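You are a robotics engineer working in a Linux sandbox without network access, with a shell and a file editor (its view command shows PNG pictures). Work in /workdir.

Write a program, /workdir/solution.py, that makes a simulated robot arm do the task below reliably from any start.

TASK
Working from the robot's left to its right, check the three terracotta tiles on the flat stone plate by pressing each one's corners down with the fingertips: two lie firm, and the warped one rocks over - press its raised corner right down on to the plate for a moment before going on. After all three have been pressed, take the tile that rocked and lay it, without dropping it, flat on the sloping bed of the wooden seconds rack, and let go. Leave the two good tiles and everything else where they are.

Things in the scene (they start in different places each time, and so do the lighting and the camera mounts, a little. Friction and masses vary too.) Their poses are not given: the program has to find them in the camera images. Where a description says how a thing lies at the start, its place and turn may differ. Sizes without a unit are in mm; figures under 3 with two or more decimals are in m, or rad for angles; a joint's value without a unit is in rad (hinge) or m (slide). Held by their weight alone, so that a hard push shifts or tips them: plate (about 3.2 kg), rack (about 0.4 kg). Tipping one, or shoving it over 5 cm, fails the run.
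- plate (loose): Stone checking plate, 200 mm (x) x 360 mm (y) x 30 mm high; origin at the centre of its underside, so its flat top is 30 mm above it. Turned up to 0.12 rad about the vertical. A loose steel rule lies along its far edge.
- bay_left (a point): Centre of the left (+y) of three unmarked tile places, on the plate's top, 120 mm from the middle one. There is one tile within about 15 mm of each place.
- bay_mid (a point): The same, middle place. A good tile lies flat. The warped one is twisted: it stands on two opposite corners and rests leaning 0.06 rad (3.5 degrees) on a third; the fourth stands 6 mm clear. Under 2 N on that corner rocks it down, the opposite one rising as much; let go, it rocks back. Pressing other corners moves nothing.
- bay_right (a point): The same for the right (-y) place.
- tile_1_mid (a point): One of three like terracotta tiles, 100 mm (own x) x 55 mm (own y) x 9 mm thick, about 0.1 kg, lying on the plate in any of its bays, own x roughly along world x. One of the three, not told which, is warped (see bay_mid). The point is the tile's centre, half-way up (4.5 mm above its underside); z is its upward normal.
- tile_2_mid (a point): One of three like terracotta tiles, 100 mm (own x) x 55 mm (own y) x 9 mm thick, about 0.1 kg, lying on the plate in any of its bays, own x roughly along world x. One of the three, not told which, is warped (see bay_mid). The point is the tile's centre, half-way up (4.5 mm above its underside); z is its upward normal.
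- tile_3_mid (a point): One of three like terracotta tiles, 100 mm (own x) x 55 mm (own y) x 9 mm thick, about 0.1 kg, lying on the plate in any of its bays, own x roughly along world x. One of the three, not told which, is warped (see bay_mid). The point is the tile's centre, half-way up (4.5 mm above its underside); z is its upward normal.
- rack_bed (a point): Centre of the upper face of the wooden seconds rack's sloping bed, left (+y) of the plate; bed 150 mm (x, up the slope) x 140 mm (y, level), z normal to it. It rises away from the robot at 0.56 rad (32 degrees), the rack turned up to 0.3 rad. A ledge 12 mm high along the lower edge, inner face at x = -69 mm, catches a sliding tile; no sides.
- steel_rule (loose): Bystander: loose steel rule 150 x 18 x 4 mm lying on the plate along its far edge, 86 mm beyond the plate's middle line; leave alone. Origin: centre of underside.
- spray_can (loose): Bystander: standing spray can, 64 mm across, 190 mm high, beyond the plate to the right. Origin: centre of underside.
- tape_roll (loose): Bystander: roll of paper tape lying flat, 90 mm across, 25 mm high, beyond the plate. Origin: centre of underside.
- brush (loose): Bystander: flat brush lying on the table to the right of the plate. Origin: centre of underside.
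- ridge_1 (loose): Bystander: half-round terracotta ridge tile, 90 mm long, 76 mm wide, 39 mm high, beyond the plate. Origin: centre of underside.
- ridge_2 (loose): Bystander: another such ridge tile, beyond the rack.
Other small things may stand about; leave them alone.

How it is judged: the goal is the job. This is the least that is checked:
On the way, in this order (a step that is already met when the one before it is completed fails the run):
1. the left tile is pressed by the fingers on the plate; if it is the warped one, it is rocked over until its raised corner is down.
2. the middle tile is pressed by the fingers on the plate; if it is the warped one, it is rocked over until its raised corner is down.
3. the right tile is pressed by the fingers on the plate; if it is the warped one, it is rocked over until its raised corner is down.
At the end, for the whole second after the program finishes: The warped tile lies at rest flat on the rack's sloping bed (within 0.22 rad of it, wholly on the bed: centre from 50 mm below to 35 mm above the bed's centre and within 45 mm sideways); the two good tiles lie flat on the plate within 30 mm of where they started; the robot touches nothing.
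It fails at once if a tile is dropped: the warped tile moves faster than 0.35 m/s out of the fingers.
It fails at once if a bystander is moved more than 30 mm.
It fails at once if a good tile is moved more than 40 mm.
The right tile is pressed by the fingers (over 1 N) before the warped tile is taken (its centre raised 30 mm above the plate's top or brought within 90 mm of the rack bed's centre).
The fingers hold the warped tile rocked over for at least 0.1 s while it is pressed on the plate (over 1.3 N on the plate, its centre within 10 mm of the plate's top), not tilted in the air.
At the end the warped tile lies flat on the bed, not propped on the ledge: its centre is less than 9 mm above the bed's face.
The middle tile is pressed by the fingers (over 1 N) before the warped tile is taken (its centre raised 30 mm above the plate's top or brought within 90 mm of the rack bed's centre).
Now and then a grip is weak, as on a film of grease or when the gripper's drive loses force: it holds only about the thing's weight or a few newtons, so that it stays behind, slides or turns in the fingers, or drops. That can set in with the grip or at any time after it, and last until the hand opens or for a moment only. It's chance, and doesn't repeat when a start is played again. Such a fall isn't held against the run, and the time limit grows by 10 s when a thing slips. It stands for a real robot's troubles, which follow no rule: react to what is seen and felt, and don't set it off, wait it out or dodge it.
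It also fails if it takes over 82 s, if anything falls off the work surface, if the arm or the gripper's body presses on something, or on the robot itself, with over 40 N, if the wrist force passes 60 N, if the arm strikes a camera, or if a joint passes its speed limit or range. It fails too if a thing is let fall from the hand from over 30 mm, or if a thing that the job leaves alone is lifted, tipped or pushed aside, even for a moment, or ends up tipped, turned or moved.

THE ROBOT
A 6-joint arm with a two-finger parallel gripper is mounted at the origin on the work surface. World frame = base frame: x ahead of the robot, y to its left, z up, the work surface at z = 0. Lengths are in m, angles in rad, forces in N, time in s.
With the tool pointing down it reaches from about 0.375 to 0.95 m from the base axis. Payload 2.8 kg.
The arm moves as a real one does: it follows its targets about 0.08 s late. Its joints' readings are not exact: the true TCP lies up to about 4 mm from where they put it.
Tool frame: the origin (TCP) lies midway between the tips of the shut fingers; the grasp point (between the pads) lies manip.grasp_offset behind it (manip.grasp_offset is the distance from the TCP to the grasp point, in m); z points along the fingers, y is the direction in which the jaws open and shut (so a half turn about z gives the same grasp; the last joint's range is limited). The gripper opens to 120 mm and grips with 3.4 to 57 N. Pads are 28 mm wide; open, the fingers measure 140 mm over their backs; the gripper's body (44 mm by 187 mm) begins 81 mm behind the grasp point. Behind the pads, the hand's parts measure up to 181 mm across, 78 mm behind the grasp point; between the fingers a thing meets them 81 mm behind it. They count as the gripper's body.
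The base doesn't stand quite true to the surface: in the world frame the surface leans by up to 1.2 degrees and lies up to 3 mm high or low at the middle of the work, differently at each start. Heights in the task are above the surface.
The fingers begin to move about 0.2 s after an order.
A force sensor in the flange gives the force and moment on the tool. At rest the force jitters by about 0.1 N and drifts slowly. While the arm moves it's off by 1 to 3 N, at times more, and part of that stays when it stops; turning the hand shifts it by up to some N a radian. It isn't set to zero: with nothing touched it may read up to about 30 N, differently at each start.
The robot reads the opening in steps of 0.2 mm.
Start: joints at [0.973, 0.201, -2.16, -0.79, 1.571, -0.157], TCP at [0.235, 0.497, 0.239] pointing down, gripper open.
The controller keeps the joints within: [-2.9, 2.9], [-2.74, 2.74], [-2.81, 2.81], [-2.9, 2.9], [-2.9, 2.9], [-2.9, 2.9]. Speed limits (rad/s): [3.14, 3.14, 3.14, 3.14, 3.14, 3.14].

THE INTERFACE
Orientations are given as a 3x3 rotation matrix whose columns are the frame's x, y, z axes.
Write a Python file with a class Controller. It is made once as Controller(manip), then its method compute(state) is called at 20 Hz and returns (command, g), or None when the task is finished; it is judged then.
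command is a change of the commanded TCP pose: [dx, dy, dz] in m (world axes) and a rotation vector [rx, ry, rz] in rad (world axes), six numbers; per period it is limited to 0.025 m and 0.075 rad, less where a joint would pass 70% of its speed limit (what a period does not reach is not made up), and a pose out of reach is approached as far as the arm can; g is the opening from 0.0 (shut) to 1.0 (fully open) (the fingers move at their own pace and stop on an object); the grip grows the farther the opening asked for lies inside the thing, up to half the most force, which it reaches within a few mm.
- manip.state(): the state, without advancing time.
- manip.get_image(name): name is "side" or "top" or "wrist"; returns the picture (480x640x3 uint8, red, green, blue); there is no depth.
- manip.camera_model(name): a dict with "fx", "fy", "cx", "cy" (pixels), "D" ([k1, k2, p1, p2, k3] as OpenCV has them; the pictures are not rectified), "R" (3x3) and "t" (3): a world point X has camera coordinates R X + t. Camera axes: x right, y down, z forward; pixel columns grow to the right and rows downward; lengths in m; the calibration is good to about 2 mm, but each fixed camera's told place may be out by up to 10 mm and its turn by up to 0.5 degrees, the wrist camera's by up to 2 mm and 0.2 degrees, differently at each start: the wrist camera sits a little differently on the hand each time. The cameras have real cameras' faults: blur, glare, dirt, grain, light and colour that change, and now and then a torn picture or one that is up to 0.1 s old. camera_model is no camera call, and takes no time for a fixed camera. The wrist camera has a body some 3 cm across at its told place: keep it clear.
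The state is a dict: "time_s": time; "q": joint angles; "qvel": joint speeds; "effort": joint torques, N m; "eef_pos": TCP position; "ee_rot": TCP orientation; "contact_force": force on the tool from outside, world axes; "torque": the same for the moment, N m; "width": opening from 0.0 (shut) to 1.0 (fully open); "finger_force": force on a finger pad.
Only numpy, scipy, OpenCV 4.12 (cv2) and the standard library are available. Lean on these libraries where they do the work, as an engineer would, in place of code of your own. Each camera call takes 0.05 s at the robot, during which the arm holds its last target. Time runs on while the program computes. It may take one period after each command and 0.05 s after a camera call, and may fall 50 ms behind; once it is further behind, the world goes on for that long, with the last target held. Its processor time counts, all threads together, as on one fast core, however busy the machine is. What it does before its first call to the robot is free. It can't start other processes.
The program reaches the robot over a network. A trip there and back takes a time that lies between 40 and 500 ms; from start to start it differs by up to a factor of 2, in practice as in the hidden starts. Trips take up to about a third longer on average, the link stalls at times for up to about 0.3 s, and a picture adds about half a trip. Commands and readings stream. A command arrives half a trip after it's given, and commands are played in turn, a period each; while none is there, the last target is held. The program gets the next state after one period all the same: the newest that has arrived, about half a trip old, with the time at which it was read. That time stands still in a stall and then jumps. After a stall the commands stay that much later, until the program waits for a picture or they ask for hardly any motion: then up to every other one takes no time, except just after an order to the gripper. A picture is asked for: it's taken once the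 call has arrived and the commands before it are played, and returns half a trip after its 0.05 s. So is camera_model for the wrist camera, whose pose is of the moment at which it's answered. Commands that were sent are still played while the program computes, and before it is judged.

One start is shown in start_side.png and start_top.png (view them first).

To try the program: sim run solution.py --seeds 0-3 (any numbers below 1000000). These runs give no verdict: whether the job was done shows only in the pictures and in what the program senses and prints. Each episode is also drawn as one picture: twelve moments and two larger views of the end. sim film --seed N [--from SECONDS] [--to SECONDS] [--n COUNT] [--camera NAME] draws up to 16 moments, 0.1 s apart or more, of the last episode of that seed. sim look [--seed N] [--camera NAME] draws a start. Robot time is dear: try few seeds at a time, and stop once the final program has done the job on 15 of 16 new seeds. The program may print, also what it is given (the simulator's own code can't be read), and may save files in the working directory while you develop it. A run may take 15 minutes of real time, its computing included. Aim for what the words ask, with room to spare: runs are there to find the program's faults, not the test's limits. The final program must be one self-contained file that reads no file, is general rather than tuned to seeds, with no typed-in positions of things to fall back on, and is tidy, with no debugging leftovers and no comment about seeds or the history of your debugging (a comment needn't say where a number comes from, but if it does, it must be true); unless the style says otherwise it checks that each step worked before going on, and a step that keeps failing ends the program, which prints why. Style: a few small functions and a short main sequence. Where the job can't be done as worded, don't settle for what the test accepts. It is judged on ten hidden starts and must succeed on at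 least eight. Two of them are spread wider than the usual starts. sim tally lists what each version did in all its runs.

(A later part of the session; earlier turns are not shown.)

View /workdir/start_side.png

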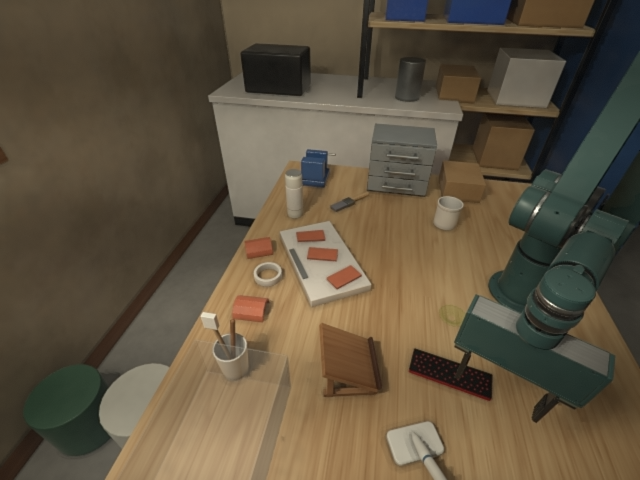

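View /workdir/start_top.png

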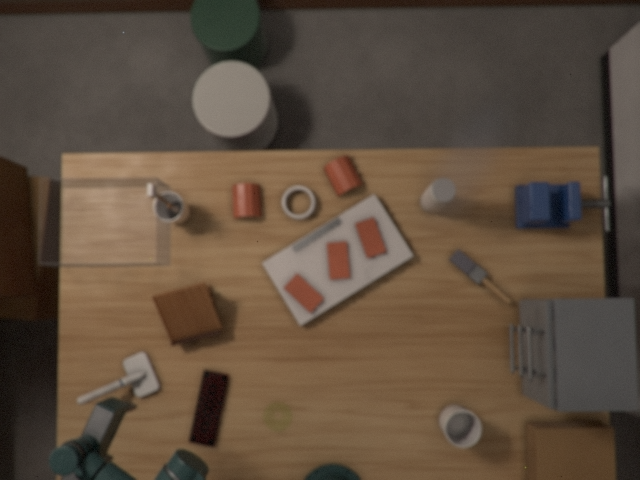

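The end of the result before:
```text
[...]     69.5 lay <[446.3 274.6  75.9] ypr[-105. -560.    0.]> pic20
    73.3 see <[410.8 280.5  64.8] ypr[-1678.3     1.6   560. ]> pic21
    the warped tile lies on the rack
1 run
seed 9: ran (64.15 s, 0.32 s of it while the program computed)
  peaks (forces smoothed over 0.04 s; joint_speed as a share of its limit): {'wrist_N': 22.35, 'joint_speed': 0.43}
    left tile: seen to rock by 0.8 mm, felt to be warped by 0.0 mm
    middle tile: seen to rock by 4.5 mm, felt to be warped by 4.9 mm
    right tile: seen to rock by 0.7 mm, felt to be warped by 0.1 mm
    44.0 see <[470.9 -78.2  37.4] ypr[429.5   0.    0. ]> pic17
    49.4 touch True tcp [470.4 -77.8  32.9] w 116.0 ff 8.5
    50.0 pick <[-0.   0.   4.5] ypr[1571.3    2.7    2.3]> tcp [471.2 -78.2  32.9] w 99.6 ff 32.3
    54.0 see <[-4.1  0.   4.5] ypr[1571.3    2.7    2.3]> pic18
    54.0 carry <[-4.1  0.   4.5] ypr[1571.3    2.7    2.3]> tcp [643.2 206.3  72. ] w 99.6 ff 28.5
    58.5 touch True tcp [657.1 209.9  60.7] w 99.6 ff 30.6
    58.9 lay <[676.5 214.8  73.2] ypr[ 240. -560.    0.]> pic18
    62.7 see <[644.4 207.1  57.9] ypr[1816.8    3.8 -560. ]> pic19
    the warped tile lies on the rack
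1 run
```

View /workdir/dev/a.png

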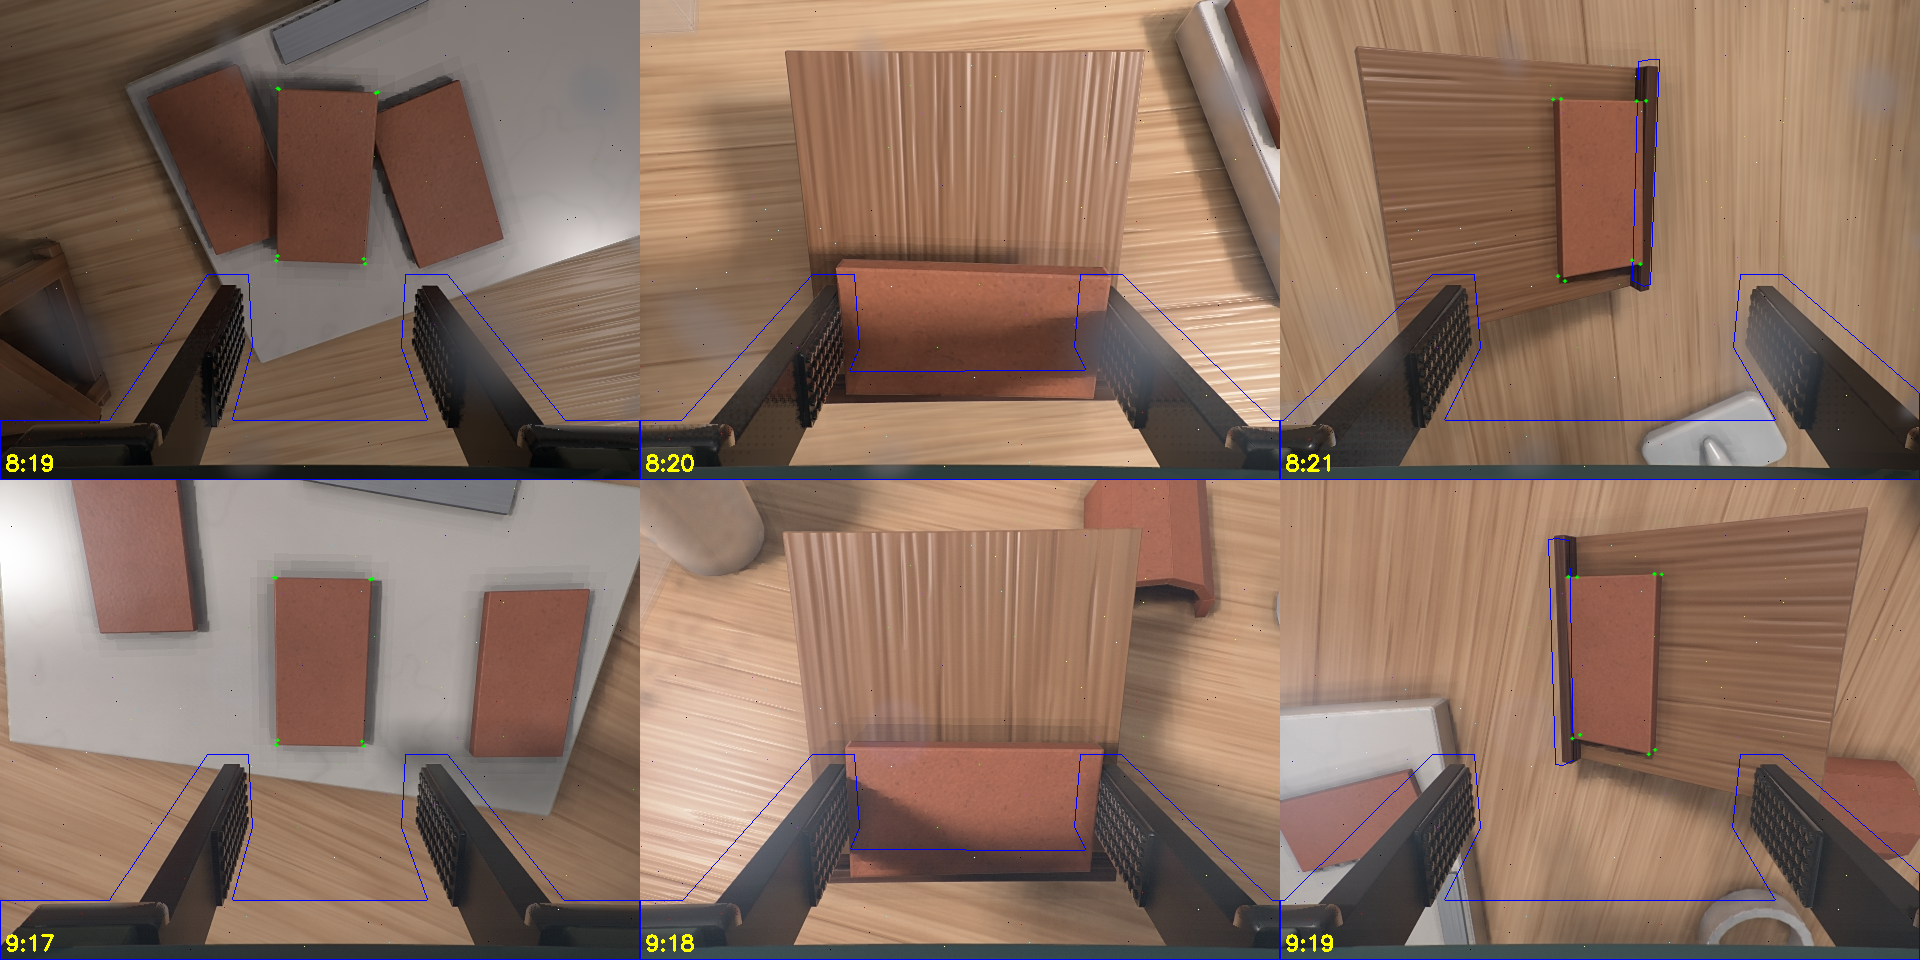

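```bash
cd /workdir; python3 - <<'E'
import sys;sys.path.insert(0,'dev')
from show import *
for s in (8,9,7,6,60,11):
    L=pickle.load(open(f'dev/log/s{s}.pkl','rb'))[0];z=L[60][0]['contact_force'];last=-9
    F=np.array([np.linalg.norm(st['contact_force']-z) for st,_ in L])
    for i,(st,p) in enumerate(L):
        if F[i]>(15 if st['eef_pos'][2]<.055 else 6.5) and F[i]==F[max(0,i-20):i+20].max(): print(s,round(st['time_s'],2),st['contact_force']-z,st['eef_pos']*1000,round(st['width']*120))
E
cat solution.py; awk 'length>120' solution.py
```

```text
8 46.73 [-8.5  9.6 14.3] [ 546.7 -191.2   31. ] 71
8 49.71 [-4.9  9.7 -3.8] [471.2 130.  151.9] 43
8 62.33 [-17.7   2.9  35.5] [508.9  11.9  30.8] 110
8 65.22 [-4.3  4.  -3.2] [419.5 266.5 142.7] 100
8 72.26 [2.  6.4 0.6] [405.6 308.8 134.9] 116
9 49.82 [-16.2  -0.8  17.3] [468.2 -80.2  32.3] 106
7 1.46 [ 5.2 -4.5 -0.8] [325.7 355.1 215.4] 0
7 46.08 [-11.1   0.7  15. ] [ 557.2 -200.8   28.4] 71
7 52.58 [-11.3   0.4  15. ] [ 555.4 -201.1   28.3] 71
7 55.09 [ 0.2 -7.9 -0.3] [ 551.6 -108.3  160. ] 55
6 1.31 [-4.5  7.5  0.9] [298.3 419.5 222.2] 0
6 46.7 [-6.4  6.9 12.5] [ 641.6 -154.1   32.4] 66
6 58.13 [-2.7 -3.9 11.2] [466.7 229.6  64.1] 71
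6 69.02 [-13.5 -11.3  23.8] [404.  204.3   6.2] 63
6 77.98 [ 0.6 -4.6 18.7] [514.5 240.9  70.9] 71
60 64.48 [-2.7 -1.8  8.5] [427.2 154.8  74. ] 55
"""Press the corners of three tiles, left to right, and lay the one that rocks on the seconds rack.

The top camera gives the layout; the wrist camera measures each thing from close by and sees whether
a pressed tile rocks; heights are found by touch. Motions are generators of one command per period.
"""
from collections import namedtuple
from itertools import islice, product

import cv2
import numpy as np
from scipy.ndimage import gaussian_filter, map_coordinates
from scipy.optimize import approx_fprime, least_squares
from scipy.spatial.transform import Rotation

cv2.setNumThreads(1)

DT = 0.05
UP = np.array([0.0, 0.0, 1.0])
FLIP = np.diag([1.0, -1.0, -1.0])       # tool frame <-> hand frame, whose z points from fingertips to wrist
OPENING = 0.120
NEAREST, FARTHEST = 0.375, 0.95         # the arm's reach
TILE = np.array([0.100, 0.055, 0.009])
PLAY = 0.016                            # extra opening that clears a tile and fits between it and the next
PLATE = np.array([0.200, 0.360, 0.030])
BOX = np.array(list(product((-0.5, 0.5), repeat=3)))
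CORNERS = np.array([[-1, 1, 0], [1, 1, 0], [1, -1, 0], [-1, -1, 0]]) * [0.039, 0.018, 0]
SLOPE, BED_HEIGHT = 0.56, 0.077
LEDGE = np.array([-0.072, 0.0, 0.006])  # middle of the ledge in the bed's frame
LEDGE_SIZE = np.array([0.006, 0.140, 0.012])
LEDGE_FACE = -0.069
CAN_RADIUS = 0.032
WARP = 0.006
FELT_TWIST = 0.075                      # share of the warp that remains under flat fingertips pressing the corners
TIME_LIMIT, SLIP_TIME = 82.0, 10.0
FLAT = (0.0, 0.0, 0.1)                  # how far a fit may turn a tile that lies on a known surface
# Colours, as weights on log(red, green, blue); all but LIGHT are blind to shadows.
RED, WARM, CLAY, LIGHT = np.float32([[1, -1, 0], [1, 0, -1], [1, -1.5, 0.5], [0.4, 0.4, 0.2]])

Pose = namedtuple("Pose", "p R")
Scene = namedtuple("Scene", "tiles racks cans")


class Failure(Exception):
    """A step that keeps failing."""


def turn(yaw, pitch=0.0):
    """Frame turned about the vertical, its x axis raised by the pitch."""
    return Rotation.from_euler("ZY", [yaw, -pitch]).as_matrix()


def spin(vector):
    return Rotation.from_rotvec(vector).as_matrix()


def rotvec(R):
    return Rotation.from_matrix(R).as_rotvec()


def yaw_of(R):
    return np.arctan2(R[1, 0], R[0, 0])


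def relative(pose, frame):
    return Pose((pose.p - frame.p) @ frame.R, frame.R.T @ pose.R)


def extent(tile):
    """Size of a tile along the axes of the frame in which its pose is given."""
    return np.abs(tile.R) @ TILE


def plane_through(points):
    """(a, b, c) of the plane z = a x + b y + c."""
    x, y, z = np.transpose(points)
    return np.linalg.lstsq(np.c_[x, y, np.ones(len(x))], z, rcond=None)[0]


def compose(frame, pose):
    return Pose(frame.p + frame.R @ pose.p, frame.R @ pose.R)


# ---------------------------------------------------------------- seeing

def camera_pose(model):
    R = np.array(model["R"])
    return Pose(-R.T @ model["t"], R.T)


class View:
    """A picture, the camera that took it, and the part of it that the hand does not hide."""

    def __init__(self, image, model, camera):
        self.log = np.log(cv2.medianBlur(image, 3).astype(np.float32) + 8)
        self.model, self.camera = model, camera
        self.free = np.ones(image.shape[:2], np.uint8)

    def project(self, points):
        m = self.model
        c = (points - self.camera.p) @ self.camera.R
        n = c[..., :2] / c[..., 2:]
        r2 = (n * n).sum(-1, keepdims=True)
        return n * (1 + m["D"][0] * r2 + m["D"][1] * r2 ** 2) * [m["fx"], m["fy"]] + [m["cx"], m["cy"]]

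    def hide(self, frame, centre, size):
        points = frame.p + (centre + BOX * size) @ frame.R.T
        cv2.fillConvexPoly(self.free, cv2.convexHull(self.project(points).astype(np.int32)), 0)


def rectangles(view, colour, size, near, reach, frames, step, rim=0.012, least=0.15):
    """Yield (score, pose), best first, of rectangles with more of the colour than their rim on every side."""
    nx, ny, w = (2 * int(s / step / 2) + 1 for s in (size[0], size[1], rim))
    x, y = (step * np.arange(-n, n + 1) for n in int(reach / step) + w + np.array([nx, ny]) // 2)
    grid = np.stack(np.broadcast_arrays(x[:, None], y, 0.0), -1)
    inside = np.linalg.norm(grid, axis=-1) <= reach
    scores, places = [], []
    for R in frames:
        points = near + grid @ R.T
        pixels = view.project(points).astype(np.float32)
        plane = cv2.remap(view.log, pixels, None, cv2.INTER_LINEAR, borderMode=cv2.BORDER_REPLICATE) @ colour
        sides = []
        for axis, n, across, along in ((0, nx, (3, w), (ny, 1)), (1, ny, (w, 3), (1, nx))):
            strip = cv2.blur(plane, across)
            for s in (1, -1):
                rise = np.roll(strip, s * (n - w) // 2, axis) - np.roll(strip, s * (n + w) // 2, axis)
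                sides.append(cv2.blur(rise / (np.abs(rise) + 1), along)[inside])
        scores.append((np.mean(sides, 0) + np.min(sides, 0)) / 2)
        places.append(points[inside])
    scores, places = np.array(scores), np.array(places)
    while scores.max() > least:
        at = np.unravel_index(scores.argmax(), scores.shape)
        yield scores[at], Pose(places[at], frames[at[0]])
        scores[np.linalg.norm(places - places[at], axis=-1) < min(size[:2]) * 0.75] = -1


def best(found):
    return next(found, (0, None))[1]


def fan(R, width, step):
    """Frames turned either way about the z axis of R."""
    return [R @ turn(a) for a in np.arange(-width, width + step / 2, step)]


def survey(top):
    """Rough layout: the tiles from left to right, and what may be the rack and the spray can."""
    ahead = np.array([(NEAREST + FARTHEST) / 2, 0.0, PLATE[2]])
    plate = best(rectangles(top, -5 * WARM, PLATE, ahead, 0.4, fan(np.eye(3), 1.0, 0.07), 0.006, 0.018))
    if plate is None:
        return None
    tiles = [best(rectangles(top, 5 * RED, TILE, plate.p + plate.R @ [0, y, TILE[2] / 2], 0.05,
                             fan(plate.R, 0.8, 0.08), 0.0025)) for y in (0.12, 0.0, -0.12)]
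    if any(tile is None for tile in tiles):
        return None

    def off_plate(pose):
        return (np.abs(relative(pose, plate).p) > PLATE / 2 + 0.02)[:2].any()

    racks = rectangles(top, 30 * RED - 1.5 * LIGHT, (0.135, 0.145), np.r_[plate.p[:2] + [0, 0.4], BED_HEIGHT],
                       0.32, fan(np.eye(3), 0.6, 0.1), 0.005)
    cans = rectangles(top, -5 * WARM, (0.07, 0.08), np.r_[tiles[2].p[:2], 0.1], 0.23,
                      fan(np.eye(3), 1.0, 0.5), 0.005)
    return Scene(tiles,
                 [r for _, r in islice(racks, 6) if off_plate(r) and r.p[0] > NEAREST - 0.015][:3],
                 [c.p for _, c in islice(cans, 4) if off_plate(c) and c.p[0] > tiles[2].p[0] + 0.03])


def tile_edges(view, tile, search):
    """Points on the tile's expected outline, their normals in the picture, and the edge pixels found there."""
    corners = BOX * TILE
    pixels = view.project(tile.p + corners @ tile.R.T)
    a = cv2.convexHull(pixels.astype(np.float32), returnPoints=False)[:, 0]
    points, normals = [], []
    for i, j in zip(a, np.roll(a, -1)):
        count = int(np.linalg.norm(corners[j, :2] - corners[i, :2]) / 0.002)
        du, dv = pixels[j] - pixels[i]
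        points += list(np.linspace(corners[i], corners[j], count + 4)[2:-2])
        normals += [np.array([dv, -du]) / np.hypot(du, dv)] * count
    points, normals = np.array(points), np.array(normals)
    offsets = np.arange(-search, search + 0.1, 0.25)
    rays = view.project(tile.p + points @ tile.R.T)[:, None] + offsets[:, None] * normals[:, None]
    at = [rays[..., 1], rays[..., 0]]
    seen = map_coordinates(view.free, at, order=0).all(1)
    clay = map_coordinates(view.log @ CLAY, at, order=1, mode="nearest")
    if seen.any():      # level the top face down to the duller side faces
        clay = np.minimum(clay, np.median(clay[seen][:, [0, -1]], 0) @ [0.55, 0.45])
    fall = -gaussian_filter(clay, (0.7, 4), (0, 1))
    edges = rays[np.arange(len(rays)), fall.argmax(1)] - 0.6 * normals      # levelling moves an edge outwards
    return points[seen], normals[seen], edges[seen]


def fit_tile(view, guess, shift, tilt):
    """Fit a tile's outline, expecting it within about shift and tilt of the guess; None if it does not fit."""
    def moved(x):
        return compose(guess, Pose(x[:3] * shift, spin(x[3:] * tilt)))

    def errors(x):
        tile = moved(x)
        return ((view.project(tile.p + points @ tile.R.T) - edges) * normals).sum(1)

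    x = np.zeros(6)
    for search in (20, 10, 6):
        points, normals, edges = tile_edges(view, moved(x), search)
        if len(points) < 25:
            return None
        x = least_squares(lambda x: np.r_[errors(x), x], x, loss="cauchy" if search < 20 else "soft_l1",
                          max_nfev=12).x
    return moved(x) if np.mean(np.abs(errors(x)) < 2.5) > 0.8 else None


def see_tile(view, guess, bed):
    """A tile near the guess: lying as the guess does if that fits, else leaning as it may."""
    view.hide(bed, LEDGE, LEDGE_SIZE)       # the ledge has the hue of a tile
    rough = best(rectangles(view, 10 * CLAY, TILE, guess.p, 0.04, fan(guess.R, 0.3, 0.06), 0.0015, 0.006))
    return rough and (fit_tile(view, rough, 0.01, FLAT) or fit_tile(view, rough, 0.01, 0.15))


def see_held(view, hand, held, bed):
    """Pose in the hand of a tile that may have slid or turned between the pads."""
    view.hide(bed, LEDGE, LEDGE_SIZE)
    axes = np.abs(held.R.T).round()
    tile = fit_tile(view, compose(hand, held), axes @ [0.01, 0.002, 0], axes @ [0, 0.1, 0.02])
    if tile is None:
        return None
    seen = relative(tile, hand)
    swing = rotvec(seen.R @ held.R.T)[1]        # too noisy to act on when small
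    return Pose(seen.p * [1, 0, 1], spin([0, swing if abs(swing) > 0.12 else 0, 0]) @ held.R)


def rocking(sightings, slope):
    """How far a corner of a tile went down, from sightings (corner pressed or None, view, pose).

    Each corner in turn is taken to stand raised, except while it is pressed, when the opposite one does;
    the height that explains the outlines best is returned. It is near zero for a firm tile.
    """
    outlines = [(pressed, view, tile, *tile_edges(view, tile, 8)) for pressed, view, tile in sightings]
    level = sightings[0][2].p[2]

    def errors(x, raised):      # x in mm; a lean or a turn counts by what it does 50 mm out
        rise, height, lean, bloom, nudges = x[0], x[1], x[2:4] / 0.05, x[4], x[5:].reshape(-1, 4)
        out = [0.1 * x, 1.5 * x[2:5]]
        for (pressed, view, tile, points, normals, edges), (dx, dy, twirl, give) in zip(outlines, nudges):
            if pressed is None or (pressed - raised) % 2 == 0:      # the other two presses may tip it part way
                give = rise * (pressed == raised)
            share = np.sign(CORNERS[raised, :2]) * points[:, :2] / TILE[:2]
            lift = (rise - give) * np.prod(0.5 + share, 1) + give * np.prod(0.5 - share, 1)
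            at = points @ turn(yaw_of(tile.R) + twirl / 50).T
            at[:, 2] += at[:, :2] @ slope + (at[:, :2] @ lean + lift) / 1000
            pixels = view.project(np.r_[tile.p[:2], level] + np.array([dx, dy, height]) / 1000 + at)
            out.append(((pixels - edges) * normals).sum(1) + bloom)
        return np.concatenate(out)

    fits, zero = [], np.zeros(5 + 4 * len(outlines))
    for raised in range(len(CORNERS)):
        e, J = errors(zero, raised), approx_fprime(zero, errors, 0.01, raised)
        fits.append(least_squares(lambda x: e + J @ x, zero, lambda x: J.copy(), loss="soft_l1", f_scale=0.3,
                                  ftol=1e-4, max_nfev=25))
    return min(((fit.cost, fit.x[0] / 1000) for fit in fits if fit.x[0] > 0), default=(0, 0))[1]


def see_bed(view, guess):
    """Pose of the rack's bed, from the dark bar that its ledge makes."""
    near = guess.p + turn(yaw_of(guess.R), SLOPE) @ LEDGE
    ledge = best(rectangles(view, 20 * CLAY - 8 * WARM - 3 * LIGHT, (0.0127, 0.140), near, 0.05,
                            fan(guess.R, 0.24, 0.015), 0.001, 0.005, least=0.36))
    if ledge is None:
        return None
    R = turn(yaw_of(ledge.R), SLOPE)
    return Pose(ledge.p - R @ LEDGE, R)


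# ---------------------------------------------------------------- moving

class Arm:
    """Keeps the commanded pose of the hand, and turns moves into commands."""

    def __init__(self, manip):
        self.manip = manip
        self.model = manip.camera_model("wrist")
        self.state = manip.state()
        self.mount = relative(camera_pose(self.model), self.pose)
        self.target, self.zero = self.pose, None
        self.opening, self.span, self.last_view = 0.0, TILE[1], None

    @property
    def pose(self):
        return Pose(np.array(self.state["eef_pos"]), self.state["ee_rot"] @ FLIP)

    @property
    def width(self):
        return self.state["width"] * OPENING

    def holds_tile(self):
        return abs(self.width - self.span) < 0.005

    def step(self, p, R):
        command = np.r_[p - self.target.p, rotvec(R @ self.target.R.T)]
        self.target = Pose(p, R)
        return command

    def wait(self, seconds):
        """Hold still; returns the mean force felt meanwhile."""
        forces = []
        for _ in range(round(seconds / DT)):
            yield np.zeros(6)
            forces.append(self.state["contact_force"])
        return np.mean(forces, 0)

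    def move(self, p, R=None, speed=0.25, go_on=lambda: True):
        """Smooth straight move, slow enough for the joints to follow."""
        start = self.target
        w = np.zeros(3) if R is None else rotvec(R @ start.R.T)
        way = np.linalg.norm(p - start.p)
        count = int(max(way / speed, np.sqrt(way * 5), abs(w[2]) / 0.85, np.hypot(*w[:2]) / 0.3) / DT) + 1
        for share in (1 - np.cos(np.pi * np.arange(1, count + 1) / count)) / 2:
            if not go_on():
                return
            yield self.step(start.p + share * (p - start.p), spin(share * w) @ start.R)

    def settle(self):
        """Wait in free space for the arm to stop; take its pose as the target and its force as zero."""
        still_since = self.state["time_s"]
< truncated lines 339-344 >
...- still_since > (0.07 if arrived else 0.35):
                break
        self.target, self.zero = self.pose, np.array(self.state["contact_force"])

    def go(self, p, R=None):
        """Move, stop, and make sure that the hand got there."""
        for _ in range(3):
            yield from self.move(p, R)
            yield from self.settle()
            if np.linalg.norm(self.pose.p - p) < 0.008:
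                return
        raise Failure(f"the hand cannot reach {np.round(p, 3)}")

    def touch(self, direction, travel, force, speed, aside=0.0):
        """Advance until something pushes back steadily with the force; returns whether it did."""
        start, stamp = self.target.p, None
        while (self.target.p - start) @ direction < travel:
            if (self.zero - self.state["contact_force"]) @ direction > force * 0.7:
                # The target runs ahead of the late readings: take back all but enough to keep pressing.
                excess = np.clip((self.target.p - self.pose.p) @ direction - force * 0.0003, 0, 0.004)
                yield self.step(self.target.p - excess * direction + aside, self.target.R)
                aside = 0.0
                yield from self.wait(0.15)
                for _ in range(6):
                    felt = (self.zero - (yield from self.wait(0.15))) @ direction
                    if felt > force:
                        return True
                    yield self.step(self.target.p + 0.0004 * direction, self.target.R)
            fresh, stamp = self.state["time_s"] != stamp, self.state["time_s"]
            yield self.step(self.target.p + fresh * speed * DT * direction, self.target.R)
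        return False

    def catch_up(self, distance):
        """Wait until the readings show the hand within the distance of its target."""
        for _ in range(20):
            if np.linalg.norm(self.pose.p - self.target.p) < distance:
                return
            yield np.zeros(6)

    def jaws(self, opening):
        """Order an opening and wait until the fingers are there or have stopped on the tile."""
        self.opening = opening
        for _ in range(30):
            yield np.zeros(6)
            if abs(self.width - opening) < 0.002 or opening < self.span and self.holds_tile():
                break
        yield from self.wait(0.1)

    def view(self):
        image = self.manip.get_image("wrist")
        self.state = self.manip.state()
        hand = self.pose
        view = View(image, self.model, compose(hand, self.mount))
        for side in (1, -1):
            view.hide(hand, [0, side * (self.width / 2 + 0.0055), 0.0415], [0.034, 0.017, 0.085])
        view.free[420:] = 0     # the gripper's body
        return view

    def see(self, find, *args):
        """What find makes of a wrist picture, trying again in case of a spoilt one."""
        for _ in range(3):
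            self.last_view = self.view()
            found = find(self.last_view, *args)
            yield np.zeros(6)
            if found is not None:
                return found
        return None


# ---------------------------------------------------------------- the job

def outside(points, half):
    """Distance in plan from a rectangle about the origin."""
    return np.linalg.norm(np.maximum(np.abs(points[..., :2]) - half[:2], 0), axis=-1)


def clearance(places, R, cans):
    """Least gap between the cans and the gripper's body or camera, with the hand at each of the places."""
    gaps = [1.0]
    for place, can in product(places, cans):
        at = (can - place) @ R
        gaps += [outside(at, [0.022, 0.094]), outside(at - [0.05, 0, 0], [0.05, 0.022])]
    return min(gaps) - CAN_RADIUS


def within_reach(p):
    """The place, moved away from the base if it is too near for the upright hand."""
    return np.r_[p[:2] * max(1, NEAREST / np.hypot(*p[:2])), p[2]]


def pressing_frame(tile, cans):
    """Hand frame nearest to the tile's own that stays well clear of the spray can."""
    frames = [turn(yaw_of(tile.R) + a) for a in sorted(np.arange(-0.6, 2.1, 0.15), key=abs)
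              if yaw_of(tile.R) + a < 2.1]      # keeps the last joint within its range
    return max(frames, key=lambda R: min(clearance(tile.p + CORNERS @ tile.R.T, R, cans), 0.03))


def find_layout(arm):
    model = arm.manip.camera_model("top")
    for _ in range(4):
        scene = survey(View(arm.manip.get_image("top"), model, camera_pose(model)))
        yield np.zeros(6)
        if scene and scene.racks:
            return scene
    raise Failure("the top camera does not show the plate, three tiles and the rack")


def measure_rack(arm, guesses):
    """Pose of the bed, and the line of sight along which it is still uncertain."""
    for guess in guesses:
        yield from arm.go(within_reach(guess.p + guess.R @ [-0.075, 0, 0.1]), guess.R)
        bed = yield from arm.see(see_bed, guess)
        if bed:
            return bed, compose(arm.pose, arm.mount).p - (bed.p + bed.R @ LEDGE)
    raise Failure("the wrist camera does not show the rack's ledge")


def measure_tile(arm, guess, R, bed):
    """Look at a tile from high enough for the fingers to clear the rack, and the gripper's body the can."""
    above = np.r_[guess.p[:2], max(guess.p[2] + 0.09, 0.13)]
    yield from arm.go(within_reach(above + R @ [-0.04, 0, 0]), R)
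    return (yield from arm.see(see_tile, guess, bed))


def press_corners(arm, tile):
    """Press each corner firmly down; returns the sightings of the tile and the places touched."""
    sightings, touches = [(None, arm.last_view, tile)], []
    top = tile.p[2] + TILE[2] / 2 + 0.003
    for pressed, corner in enumerate(CORNERS):
        spot = (tile.p + tile.R @ corner)[:2]
        inwards = np.r_[-spot, 0] / np.hypot(*spot)     # a loaded arm yields outwards, and would drag the tile
        yield from arm.move(np.r_[spot, top + WARP + 0.004])
        yield from arm.move(np.r_[spot, top + 0.002])
        yield from arm.catch_up(0.008)
        if not (yield from arm.touch(-UP, 0.015, 3.5, 0.005, 0.0013 * inwards)):
            raise Failure("the fingertips found nothing at a tile's corner")
        touches.append(arm.pose.p)
        top = arm.pose.p[2]
        seen = yield from arm.see(fit_tile, tile, (0.005, 0.005, 0.001), FLAT)
        if seen:
            tile = seen
            sightings.append((pressed, arm.last_view, tile))
        yield from arm.move(np.r_[arm.target.p[:2], top + WARP + 0.006])
    yield from arm.move(tile.p + 0.08 * UP)
    return sightings, touches


def check_tiles(arm, scene, bed):
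    """Press the tiles from left to right; returns them, which one rocked, and the bench's plane."""
    tiles, rocks, touches, error = [], [], [], np.zeros(3)
    for name, guess in zip(("left", "middle", "right"), scene.tiles):
        tile = yield from measure_tile(arm, Pose(guess.p + error, guess.R), pressing_frame(guess, scene.cans), bed)
        if tile is None:
            raise Failure(f"the wrist camera does not show the {name} tile")
        error = tile.p - guess.p
        sightings, touched = yield from press_corners(arm, tile)
        seen = rocking(sightings, plane_through(touched)[:2])
        felt = abs(np.dot([1, -1, 1, -1], touched)[2]) / 2 / FELT_TWIST
        print(f"{name} tile: seen to rock by {seen * 1000:.1f} mm, felt to be warped by {felt * 1000:.1f} mm")
        tiles.append(sightings[-1][2])
        rocks.append((min(seen, WARP) + min(felt, WARP)) / 2)
        touches += touched
    if max(rocks) < WARP / 3:
        raise Failure("none of the tiles rocked")
    return tiles, int(np.argmax(rocks)), plane_through(touches) - [0, 0, PLATE[2] + TILE[2]]


def choose_grip(tile, good, cans):
    """Across the tile's middle; further along it, or end to end, if a good tile or the can is in the way."""
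    def room(grip):
        half = extent(relative(tile, grip))[1] / 2
        tips = np.array(list(product((-0.014, 0, 0.014), np.outer((1, -1), half + np.array([0.004, 0.018])).flat, [0])))
        gaps = np.min([outside((grip.p + tips @ grip.R.T - other.p) @ other.R, TILE / 2) for other in good], 0)
        return min(gaps.min() / 0.002, clearance([grip.p], grip.R, cans) / 0.015, 1), np.mean(gaps > 0)

    grips = [compose(tile, Pose([x, 0, 0], np.eye(3))) for x in (0, -0.01, 0.01, -0.02, 0.02)]
    grips += [compose(tile, Pose([0, y, 0], turn(-np.copysign(np.pi / 2, yaw_of(tile.R))))) for y in (0, -0.012, 0.012)]
    return max(grips, key=room)


def pick(arm, tile, good, cans, bed):
    """Grip the tile by its sides; returns its pose in the hand, or None."""
    # Over a rack near the base the wrist cannot fold far enough, so the hand starts leaning the other way.
    wrist = bed.p - turn(yaw_of(bed.R)) @ [0.313, 0, 0]
    lean = np.clip((0.225 - np.hypot(*wrist[:2])) * 5, 0, 0.2)
    grip = choose_grip(tile, good, cans)
    normal = grip.R[:, 2]
    above = 0.009 + 0.05 * np.hypot(*normal[:2]) / normal[2]        # a tilted hand has one finger lower
    arm.span = extent(relative(tile, grip))[1]
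    arm.opening = arm.span + PLAY
    if np.linalg.norm(rotvec(grip.R @ arm.pose.R.T)) > 0.35:
        yield from arm.move(np.r_[grip.p[:2], arm.target.p[2]], grip.R)
    yield from arm.go(grip.p + above * normal, grip.R @ turn(0, -lean))
    if not ((yield from arm.touch(-normal, above, 3.0, 0.012)) or (yield from arm.touch(-normal, 0.02, 3.0, 0.006))):
        return None
    yield from arm.jaws(arm.span - 0.012)
    if not arm.holds_tile():
        return None
    # The fingertips stand on what the tile lies on; leaning, they do so on one edge.
    centre = [(tile.p - arm.pose.p) @ grip.R[:, 0], 0, TILE[2] / 2 - 0.014 * np.sin(lean)]
    return relative(Pose(arm.pose.p + grip.R @ centre, tile.R), arm.pose)


def hand_for(bed, held, gap, height):
    """Hand pose that holds the tile flat over the bed's centre line, the gap away from the ledge."""
    laid = Pose(None, turn(np.pi / 2 * round(yaw_of(held.R) / (np.pi / 2))))
    R = bed.R @ laid.R @ held.R.T
    return Pose(bed.p + bed.R @ ([LEDGE_FACE + gap, 0, height] + extent(laid) * [0.5, 0, 0.5]) - R @ held.p, R)


def carry(arm, held, bed):
    """Bring the tile over the bed; returns its pose in the hand there, or None if it was lost."""
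    over = hand_for(bed, held, 0.045, 0.07)
    for goal in (Pose(np.r_[arm.target.p[:2], over.p[2]], None), over, hand_for(bed, held, 0.01, 0.016)):
        yield from arm.move(*goal, go_on=arm.holds_tile)
    yield from arm.settle()
    if arm.holds_tile():
        held = (yield from arm.see(see_held, arm.pose, held, bed)) or held
    return held if arm.holds_tile() else None


def lay(arm, held, bed, sight):
    """Touch the bed with the tile and ease it down to the ledge; returns the bed's pose as felt."""
    def height():
        return relative(compose(arm.pose, held), bed).p[2] - TILE[2] / 2

    normal = bed.R[:, 2]
    yield from arm.move(*hand_for(bed, held, 0.01, 0.006), speed=0.03)
    if not (yield from arm.touch(-normal, 0.02, 2.5, 0.005)):
        raise Failure("the rack's bed is not where it was seen")
    if arm.holds_tile() and height() > 0.005:       # it met the bed with one end: press until it swings flat
        yield from arm.touch(-normal, height(), 8.0, 0.005)
    if arm.holds_tile():
        bed = Pose(bed.p + sight * min(height(), 0.004) / (sight @ normal), bed.R)
        yield from arm.move(*hand_for(bed, held, 0.003, height()), speed=0.02)
    return bed


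def search(arm, came_from, bed, good):
    """Rough pose of a tile that slipped from the hand on its way: on the bench, the plate or the bed."""
    near = arm.pose.p + np.clip(came_from - arm.pose.p, -0.06, 0.06)
    arm.opening = OPENING
    yield from arm.go(within_reach(np.r_[near[:2], 0.22]), turn(yaw_of(arm.pose.R)))
    view = arm.view()
    arm.opening = TILE[1] + PLAY
    levels = [Pose(np.r_[near[:2], z + TILE[2] / 2], np.eye(3)) for z in (0, PLATE[2])]
    found = [f for level, reach in zip(levels + [bed], (0.2, 0.2, 0.08))
             for f in islice(rectangles(view, 10 * CLAY, TILE, level.p, reach, fan(level.R, 1.55, 0.1), 0.003,
                                        0.009), 3)
             if all(np.linalg.norm((f[1].p - tile.p)[:2]) > 0.03 for tile in good)]
    if not found:
        raise Failure("the tile slipped and cannot be found")
    return max(found, key=lambda f: f[0])[1]


def lies_on(tile, bed):
    """Whether the tile lies flat and wholly on the bed, and not on the ledge."""
    tile = relative(tile, bed)
    x, y, z = tile.p
    inside = x - extent(tile)[0] / 2 > LEDGE_FACE - 0.007 and x < 0.03 and abs(y) < 0.04
    return inside and z < 0.012 and tile.R[2, 2] > np.cos(0.1)


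def rack_tile(arm, guess, good, cans, bed, sight):
    """Move the tile to the rack until it is seen to lie there, fetching it again if it slips."""
    arm.opening, deadline = TILE[1] + PLAY, TIME_LIMIT
    while arm.state["time_s"] < deadline - 3.5:
        tile = yield from measure_tile(arm, guess, turn(yaw_of(guess.R)), bed)
        if tile is None:
            guess = yield from search(arm, guess.p, bed, good)
            continue
        if lies_on(tile, bed):
            return
        if arm.state["time_s"] > deadline - 10:
            break
        held = yield from pick(arm, tile, good, cans, bed)
        if held:
            held = yield from carry(arm, held, bed)
            bed = (yield from lay(arm, held, bed, sight)) if held else bed
            if not arm.holds_tile():
                print("the tile slipped from the fingers")
                deadline = TIME_LIMIT + SLIP_TIME
        yield from arm.jaws(arm.span + PLAY)
        yield from arm.move(arm.target.p + 0.01 * arm.target.R[:, 2] + 0.03 * UP)
        if held:
            guess = compose(hand_for(bed, held, 0, 0), held)
        elif np.linalg.norm((arm.pose.p - tile.p)[:2]) < 0.04:
            guess = tile
        else:
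            guess = yield from search(arm, tile.p, bed, good)
    raise Failure("time is up, and the tile has not been seen lying on the rack")


def job(arm):
    scene = yield from find_layout(arm)
    bed, sight = yield from measure_rack(arm, scene.racks)
    tiles, warped, bench = yield from check_tiles(arm, scene, bed)
    # What was felt and seen at the tiles corrects the rack for the bench's lean, and the top camera's error.
    bed = Pose(bed.p + sight / sight[2] * (bench @ [*bed.p[:2], 1]), bed.R)
    cans = [can + tiles[2].p - scene.tiles[2].p for can in scene.cans]
    yield from rack_tile(arm, tiles[warped], tiles[:warped] + tiles[warped + 1:], cans, bed, sight)
    print("the warped tile lies on the rack")


class Controller:
    def __init__(self, manip):
        self.arm = Arm(manip)
        self.job = job(self.arm)

    def compute(self, state):
        self.arm.state = state
        try:
            command = next(self.job, None)
        except Failure as why:
            print("stopped:", why)
            return None
        return None if command is None else (command, self.arm.opening / OPENING)
```

```bash
cd /workdir; PYTHONPATH=dev python3 - <<'E'
from ed import *
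rep('''    yield from arm.jaws(arm.span - 0.012)
''','''    yield from arm.move(arm.pose.p + 0.001 * normal)       # ease off, so that the fingers do not scrape
    yield from arm.jaws(arm.span - 0.012)
''')
fn('choose_grip','''
def choose_grip(tile, good, cans):
    """Across the tile's middle; further along it, or end to end, if a good tile or the can is in the way."""
    def room(grip):
        near, far = extent(relative(tile, grip))[1] / 2 + np.array([0.004, 0.018])
        tips = grip.p + np.array(list(product((-0.014, 0, 0.014), (-far, -near, near, far), [0]))) @ grip.R.T
        gaps = np.min([outside((tips - other.p) @ other.R, TILE / 2) for other in good], 0)
        return min(gaps.min() / 0.002, clearance([grip.p], grip.R, cans) / 0.015, 1), np.mean(gaps > 0)

    across = max((compose(tile, Pose([x, 0, 0], np.eye(3))) for x in (0, -0.01, 0.01, -0.02, 0.02)), key=room)
    if room(across)[0] > 0.4:
        return across
    quarter = turn(-np.copysign(np.pi / 2, yaw_of(tile.R)))
    return max([across] + [compose(tile, Pose([0, y, 0], quarter)) for y in (0, -0.012, 0.012)], key=room)
''')
rep("SLOPE, BED_HEIGHT = 0.56, 0.077\n","SLOPE, BED_HEIGHT = 0.56, 0.077         # the bed's slope, and the height of its centre above the bench\n")
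rep('''def compose(frame, pose):
    return Pose(frame.p + frame.R @ pose.p, frame.R @ pose.R)


''','')
rep('''def extent(''','''def compose(frame, pose):
    return Pose(frame.p + frame.R @ pose.p, frame.R @ pose.R)


def extent(''')
save()
E
cat > dev/ends.py <<'E'
import sys,re,cv2,numpy as np,subprocess
o=[]
for s,f in re.findall(r'seed (\d+) drawn, picture: (\S+)',open(sys.argv[1]).read()):
    im=cv2.imread(f)[675:];st=cv2.imread(subprocess.check_output(['sim','look','--seed',s,'--camera','top'],text=True).split()[1])
    st=cv2.resize(st,(600,450));c=lambda t:cv2.resize(t[120:390,120:500],(633,450))
    r=np.hstack([c(st),c(im[:,600:]),im[:,100:500]]);cv2.putText(r,s,(5,40),0,1.2,(0,255,255),3);o.append(cv2.resize(r,None,fx=.6,fy=.6,interpolation=cv2.INTER_AREA))
if len(o)%2:o.append(o[0]*0)
cv2.imwrite('dev/a.png',np.vstack([np.hstack(o[i:i+2]) for i in range(0,len(o),2)]))
E
sim run solution.py --seeds 1000-1007 | tee dev/f1.txt | grep -v drawn; python3 dev/ends.py dev/f1.txt
```

View /workdir/dev/a.png

```text
seed 1000: ran (59.37 s, 0.33 s of it while the program computed)
  peaks (forces smoothed over 0.04 s; joint_speed as a share of its limit): {'wrist_N': 18.97, 'joint_speed': 0.48}
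  printed:
    left tile: seen to rock by 0.2 mm, felt to be warped by 0.1 mm
    middle tile: seen to rock by 3.7 mm, felt to be warped by 6.5 mm
    right tile: seen to rock by 0.0 mm, felt to be warped by 0.5 mm
    the warped tile lies on the rack
seed 1001: ran (58.4 s, 0.38 s of it while the program computed)
  peaks (forces smoothed over 0.04 s; joint_speed as a share of its limit): {'wrist_N': 21.54, 'joint_speed': 0.31}
  printed:
    left tile: seen to rock by 0.2 mm, felt to be warped by 0.1 mm
    middle tile: seen to rock by 5.2 mm, felt to be warped by 6.0 mm
    right tile: seen to rock by 0.5 mm, felt to be warped by 0.2 mm
    the warped tile lies on the rack
seed 1002: ran (60.75 s, 0.37 s of it while the program computed)
  peaks (forces smoothed over 0.04 s; joint_speed as a share of its limit): {'wrist_N': 16.94, 'joint_speed': 0.3}
  printed:
    left tile: seen to rock by 6.6 mm, felt to be warped by 4.0 mm
    middle tile: seen to rock by 0.5 mm, felt to be warped by 0.3 mm
    right tile: seen to rock by 0.3 mm, felt to be warped by 0.3 mm
    the warped tile lies on the rack
seed 1003: ran (55.38 s, 0.33 s of it while the program computed)
  peaks (forces smoothed over 0.04 s; joint_speed as a share of its limit): {'wrist_N': 16.96, 'joint_speed': 0.4}
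  printed:
    left tile: seen to rock by 0.6 mm, felt to be warped by 0.2 mm
    middle tile: seen to rock by 0.4 mm, felt to be warped by 0.3 mm
    right tile: seen to rock by 4.5 mm, felt to be warped by 6.1 mm
    the warped tile lies on the rack
seed 1004: ran (73.83 s, 1.12 s of it while the program computed)
  peaks (forces smoothed over 0.04 s; joint_speed as a share of its limit): {'wrist_N': 20.21, 'joint_speed': 0.5}
  printed:
    left tile: seen to rock by 0.2 mm, felt to be warped by 0.7 mm
    middle tile: seen to rock by 0.4 mm, felt to be warped by 0.4 mm
    right tile: seen to rock by 5.3 mm, felt to be warped by 6.9 mm
    stopped: time is up, and the tile has not been seen lying on the rack
seed 1005: ran (61.36 s, 0.33 s of it while the program computed)
  peaks (forces smoothed over 0.04 s; joint_speed as a share of its limit): {'wrist_N': 18.37, 'joint_speed': 0.41}
  printed:
    left tile: seen to rock by 0.6 mm, felt to be warped by 0.0 mm
    middle tile: seen to rock by 4.2 mm, felt to be warped by 3.7 mm
    right tile: seen to rock by 1.1 mm, felt to be warped by 0.2 mm
    the warped tile lies on the rack
seed 1006: ran (54.23 s, 0.33 s of it while the program computed)
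  peaks (forces smoothed over 0.04 s; joint_speed as a share of its limit): {'wrist_N': 14.17, 'joint_speed': 0.36}
  printed:
    left tile: seen to rock by 4.5 mm, felt to be warped by 3.6 mm
    middle tile: seen to rock by 0.9 mm, felt to be warped by 0.4 mm
    right tile: seen to rock by 1.2 mm, felt to be warped by 0.0 mm
    the warped tile lies on the rack
seed 1007: ran (80.57 s, 0.92 s of it while the program computed)
  peaks (forces smoothed over 0.04 s; joint_speed as a share of its limit): {'wrist_N': 10.87, 'joint_speed': 0.3}
  printed:
    left tile: seen to rock by 0.8 mm, felt to be warped by 0.5 mm
    middle tile: seen to rock by 0.4 mm, felt to be warped by 0.5 mm
    right tile: seen to rock by 5.4 mm, felt to be warped by 5.5 mm
    the tile slipped from the fingers
    the tile slipped from the fingers
    the warped tile lies on the rack
8 run
```

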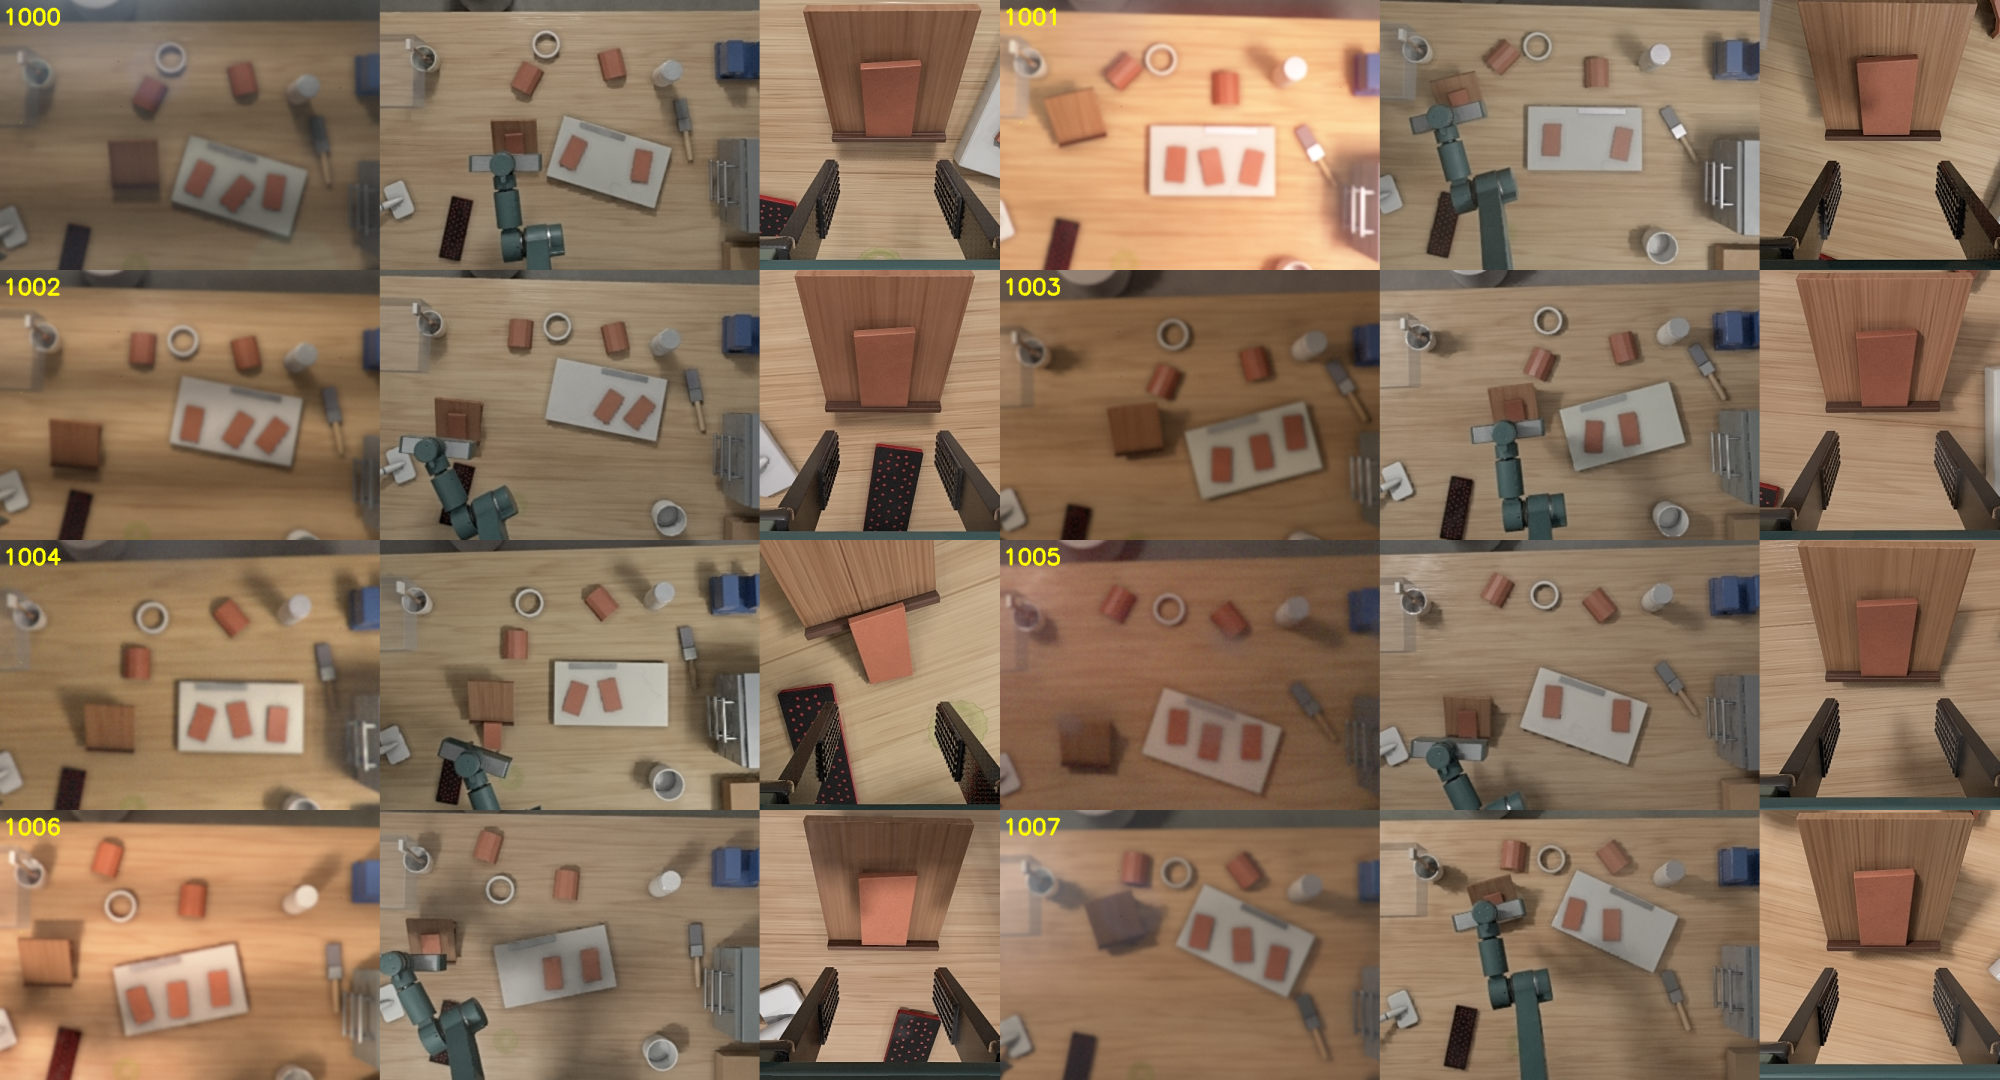

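```bash
cd /workdir; cp $(sim film --seed 1004 --from 47 --to 59 --n 16 --camera wrist | awk '{print $NF}') dev/a.png; cp $(sim film --seed 1007 --from 46 --to 66 --n 16 --camera wrist | awk '{print $NF}') dev/b.png
```

View /workdir/dev/a.png

View /workdir/dev/b.png

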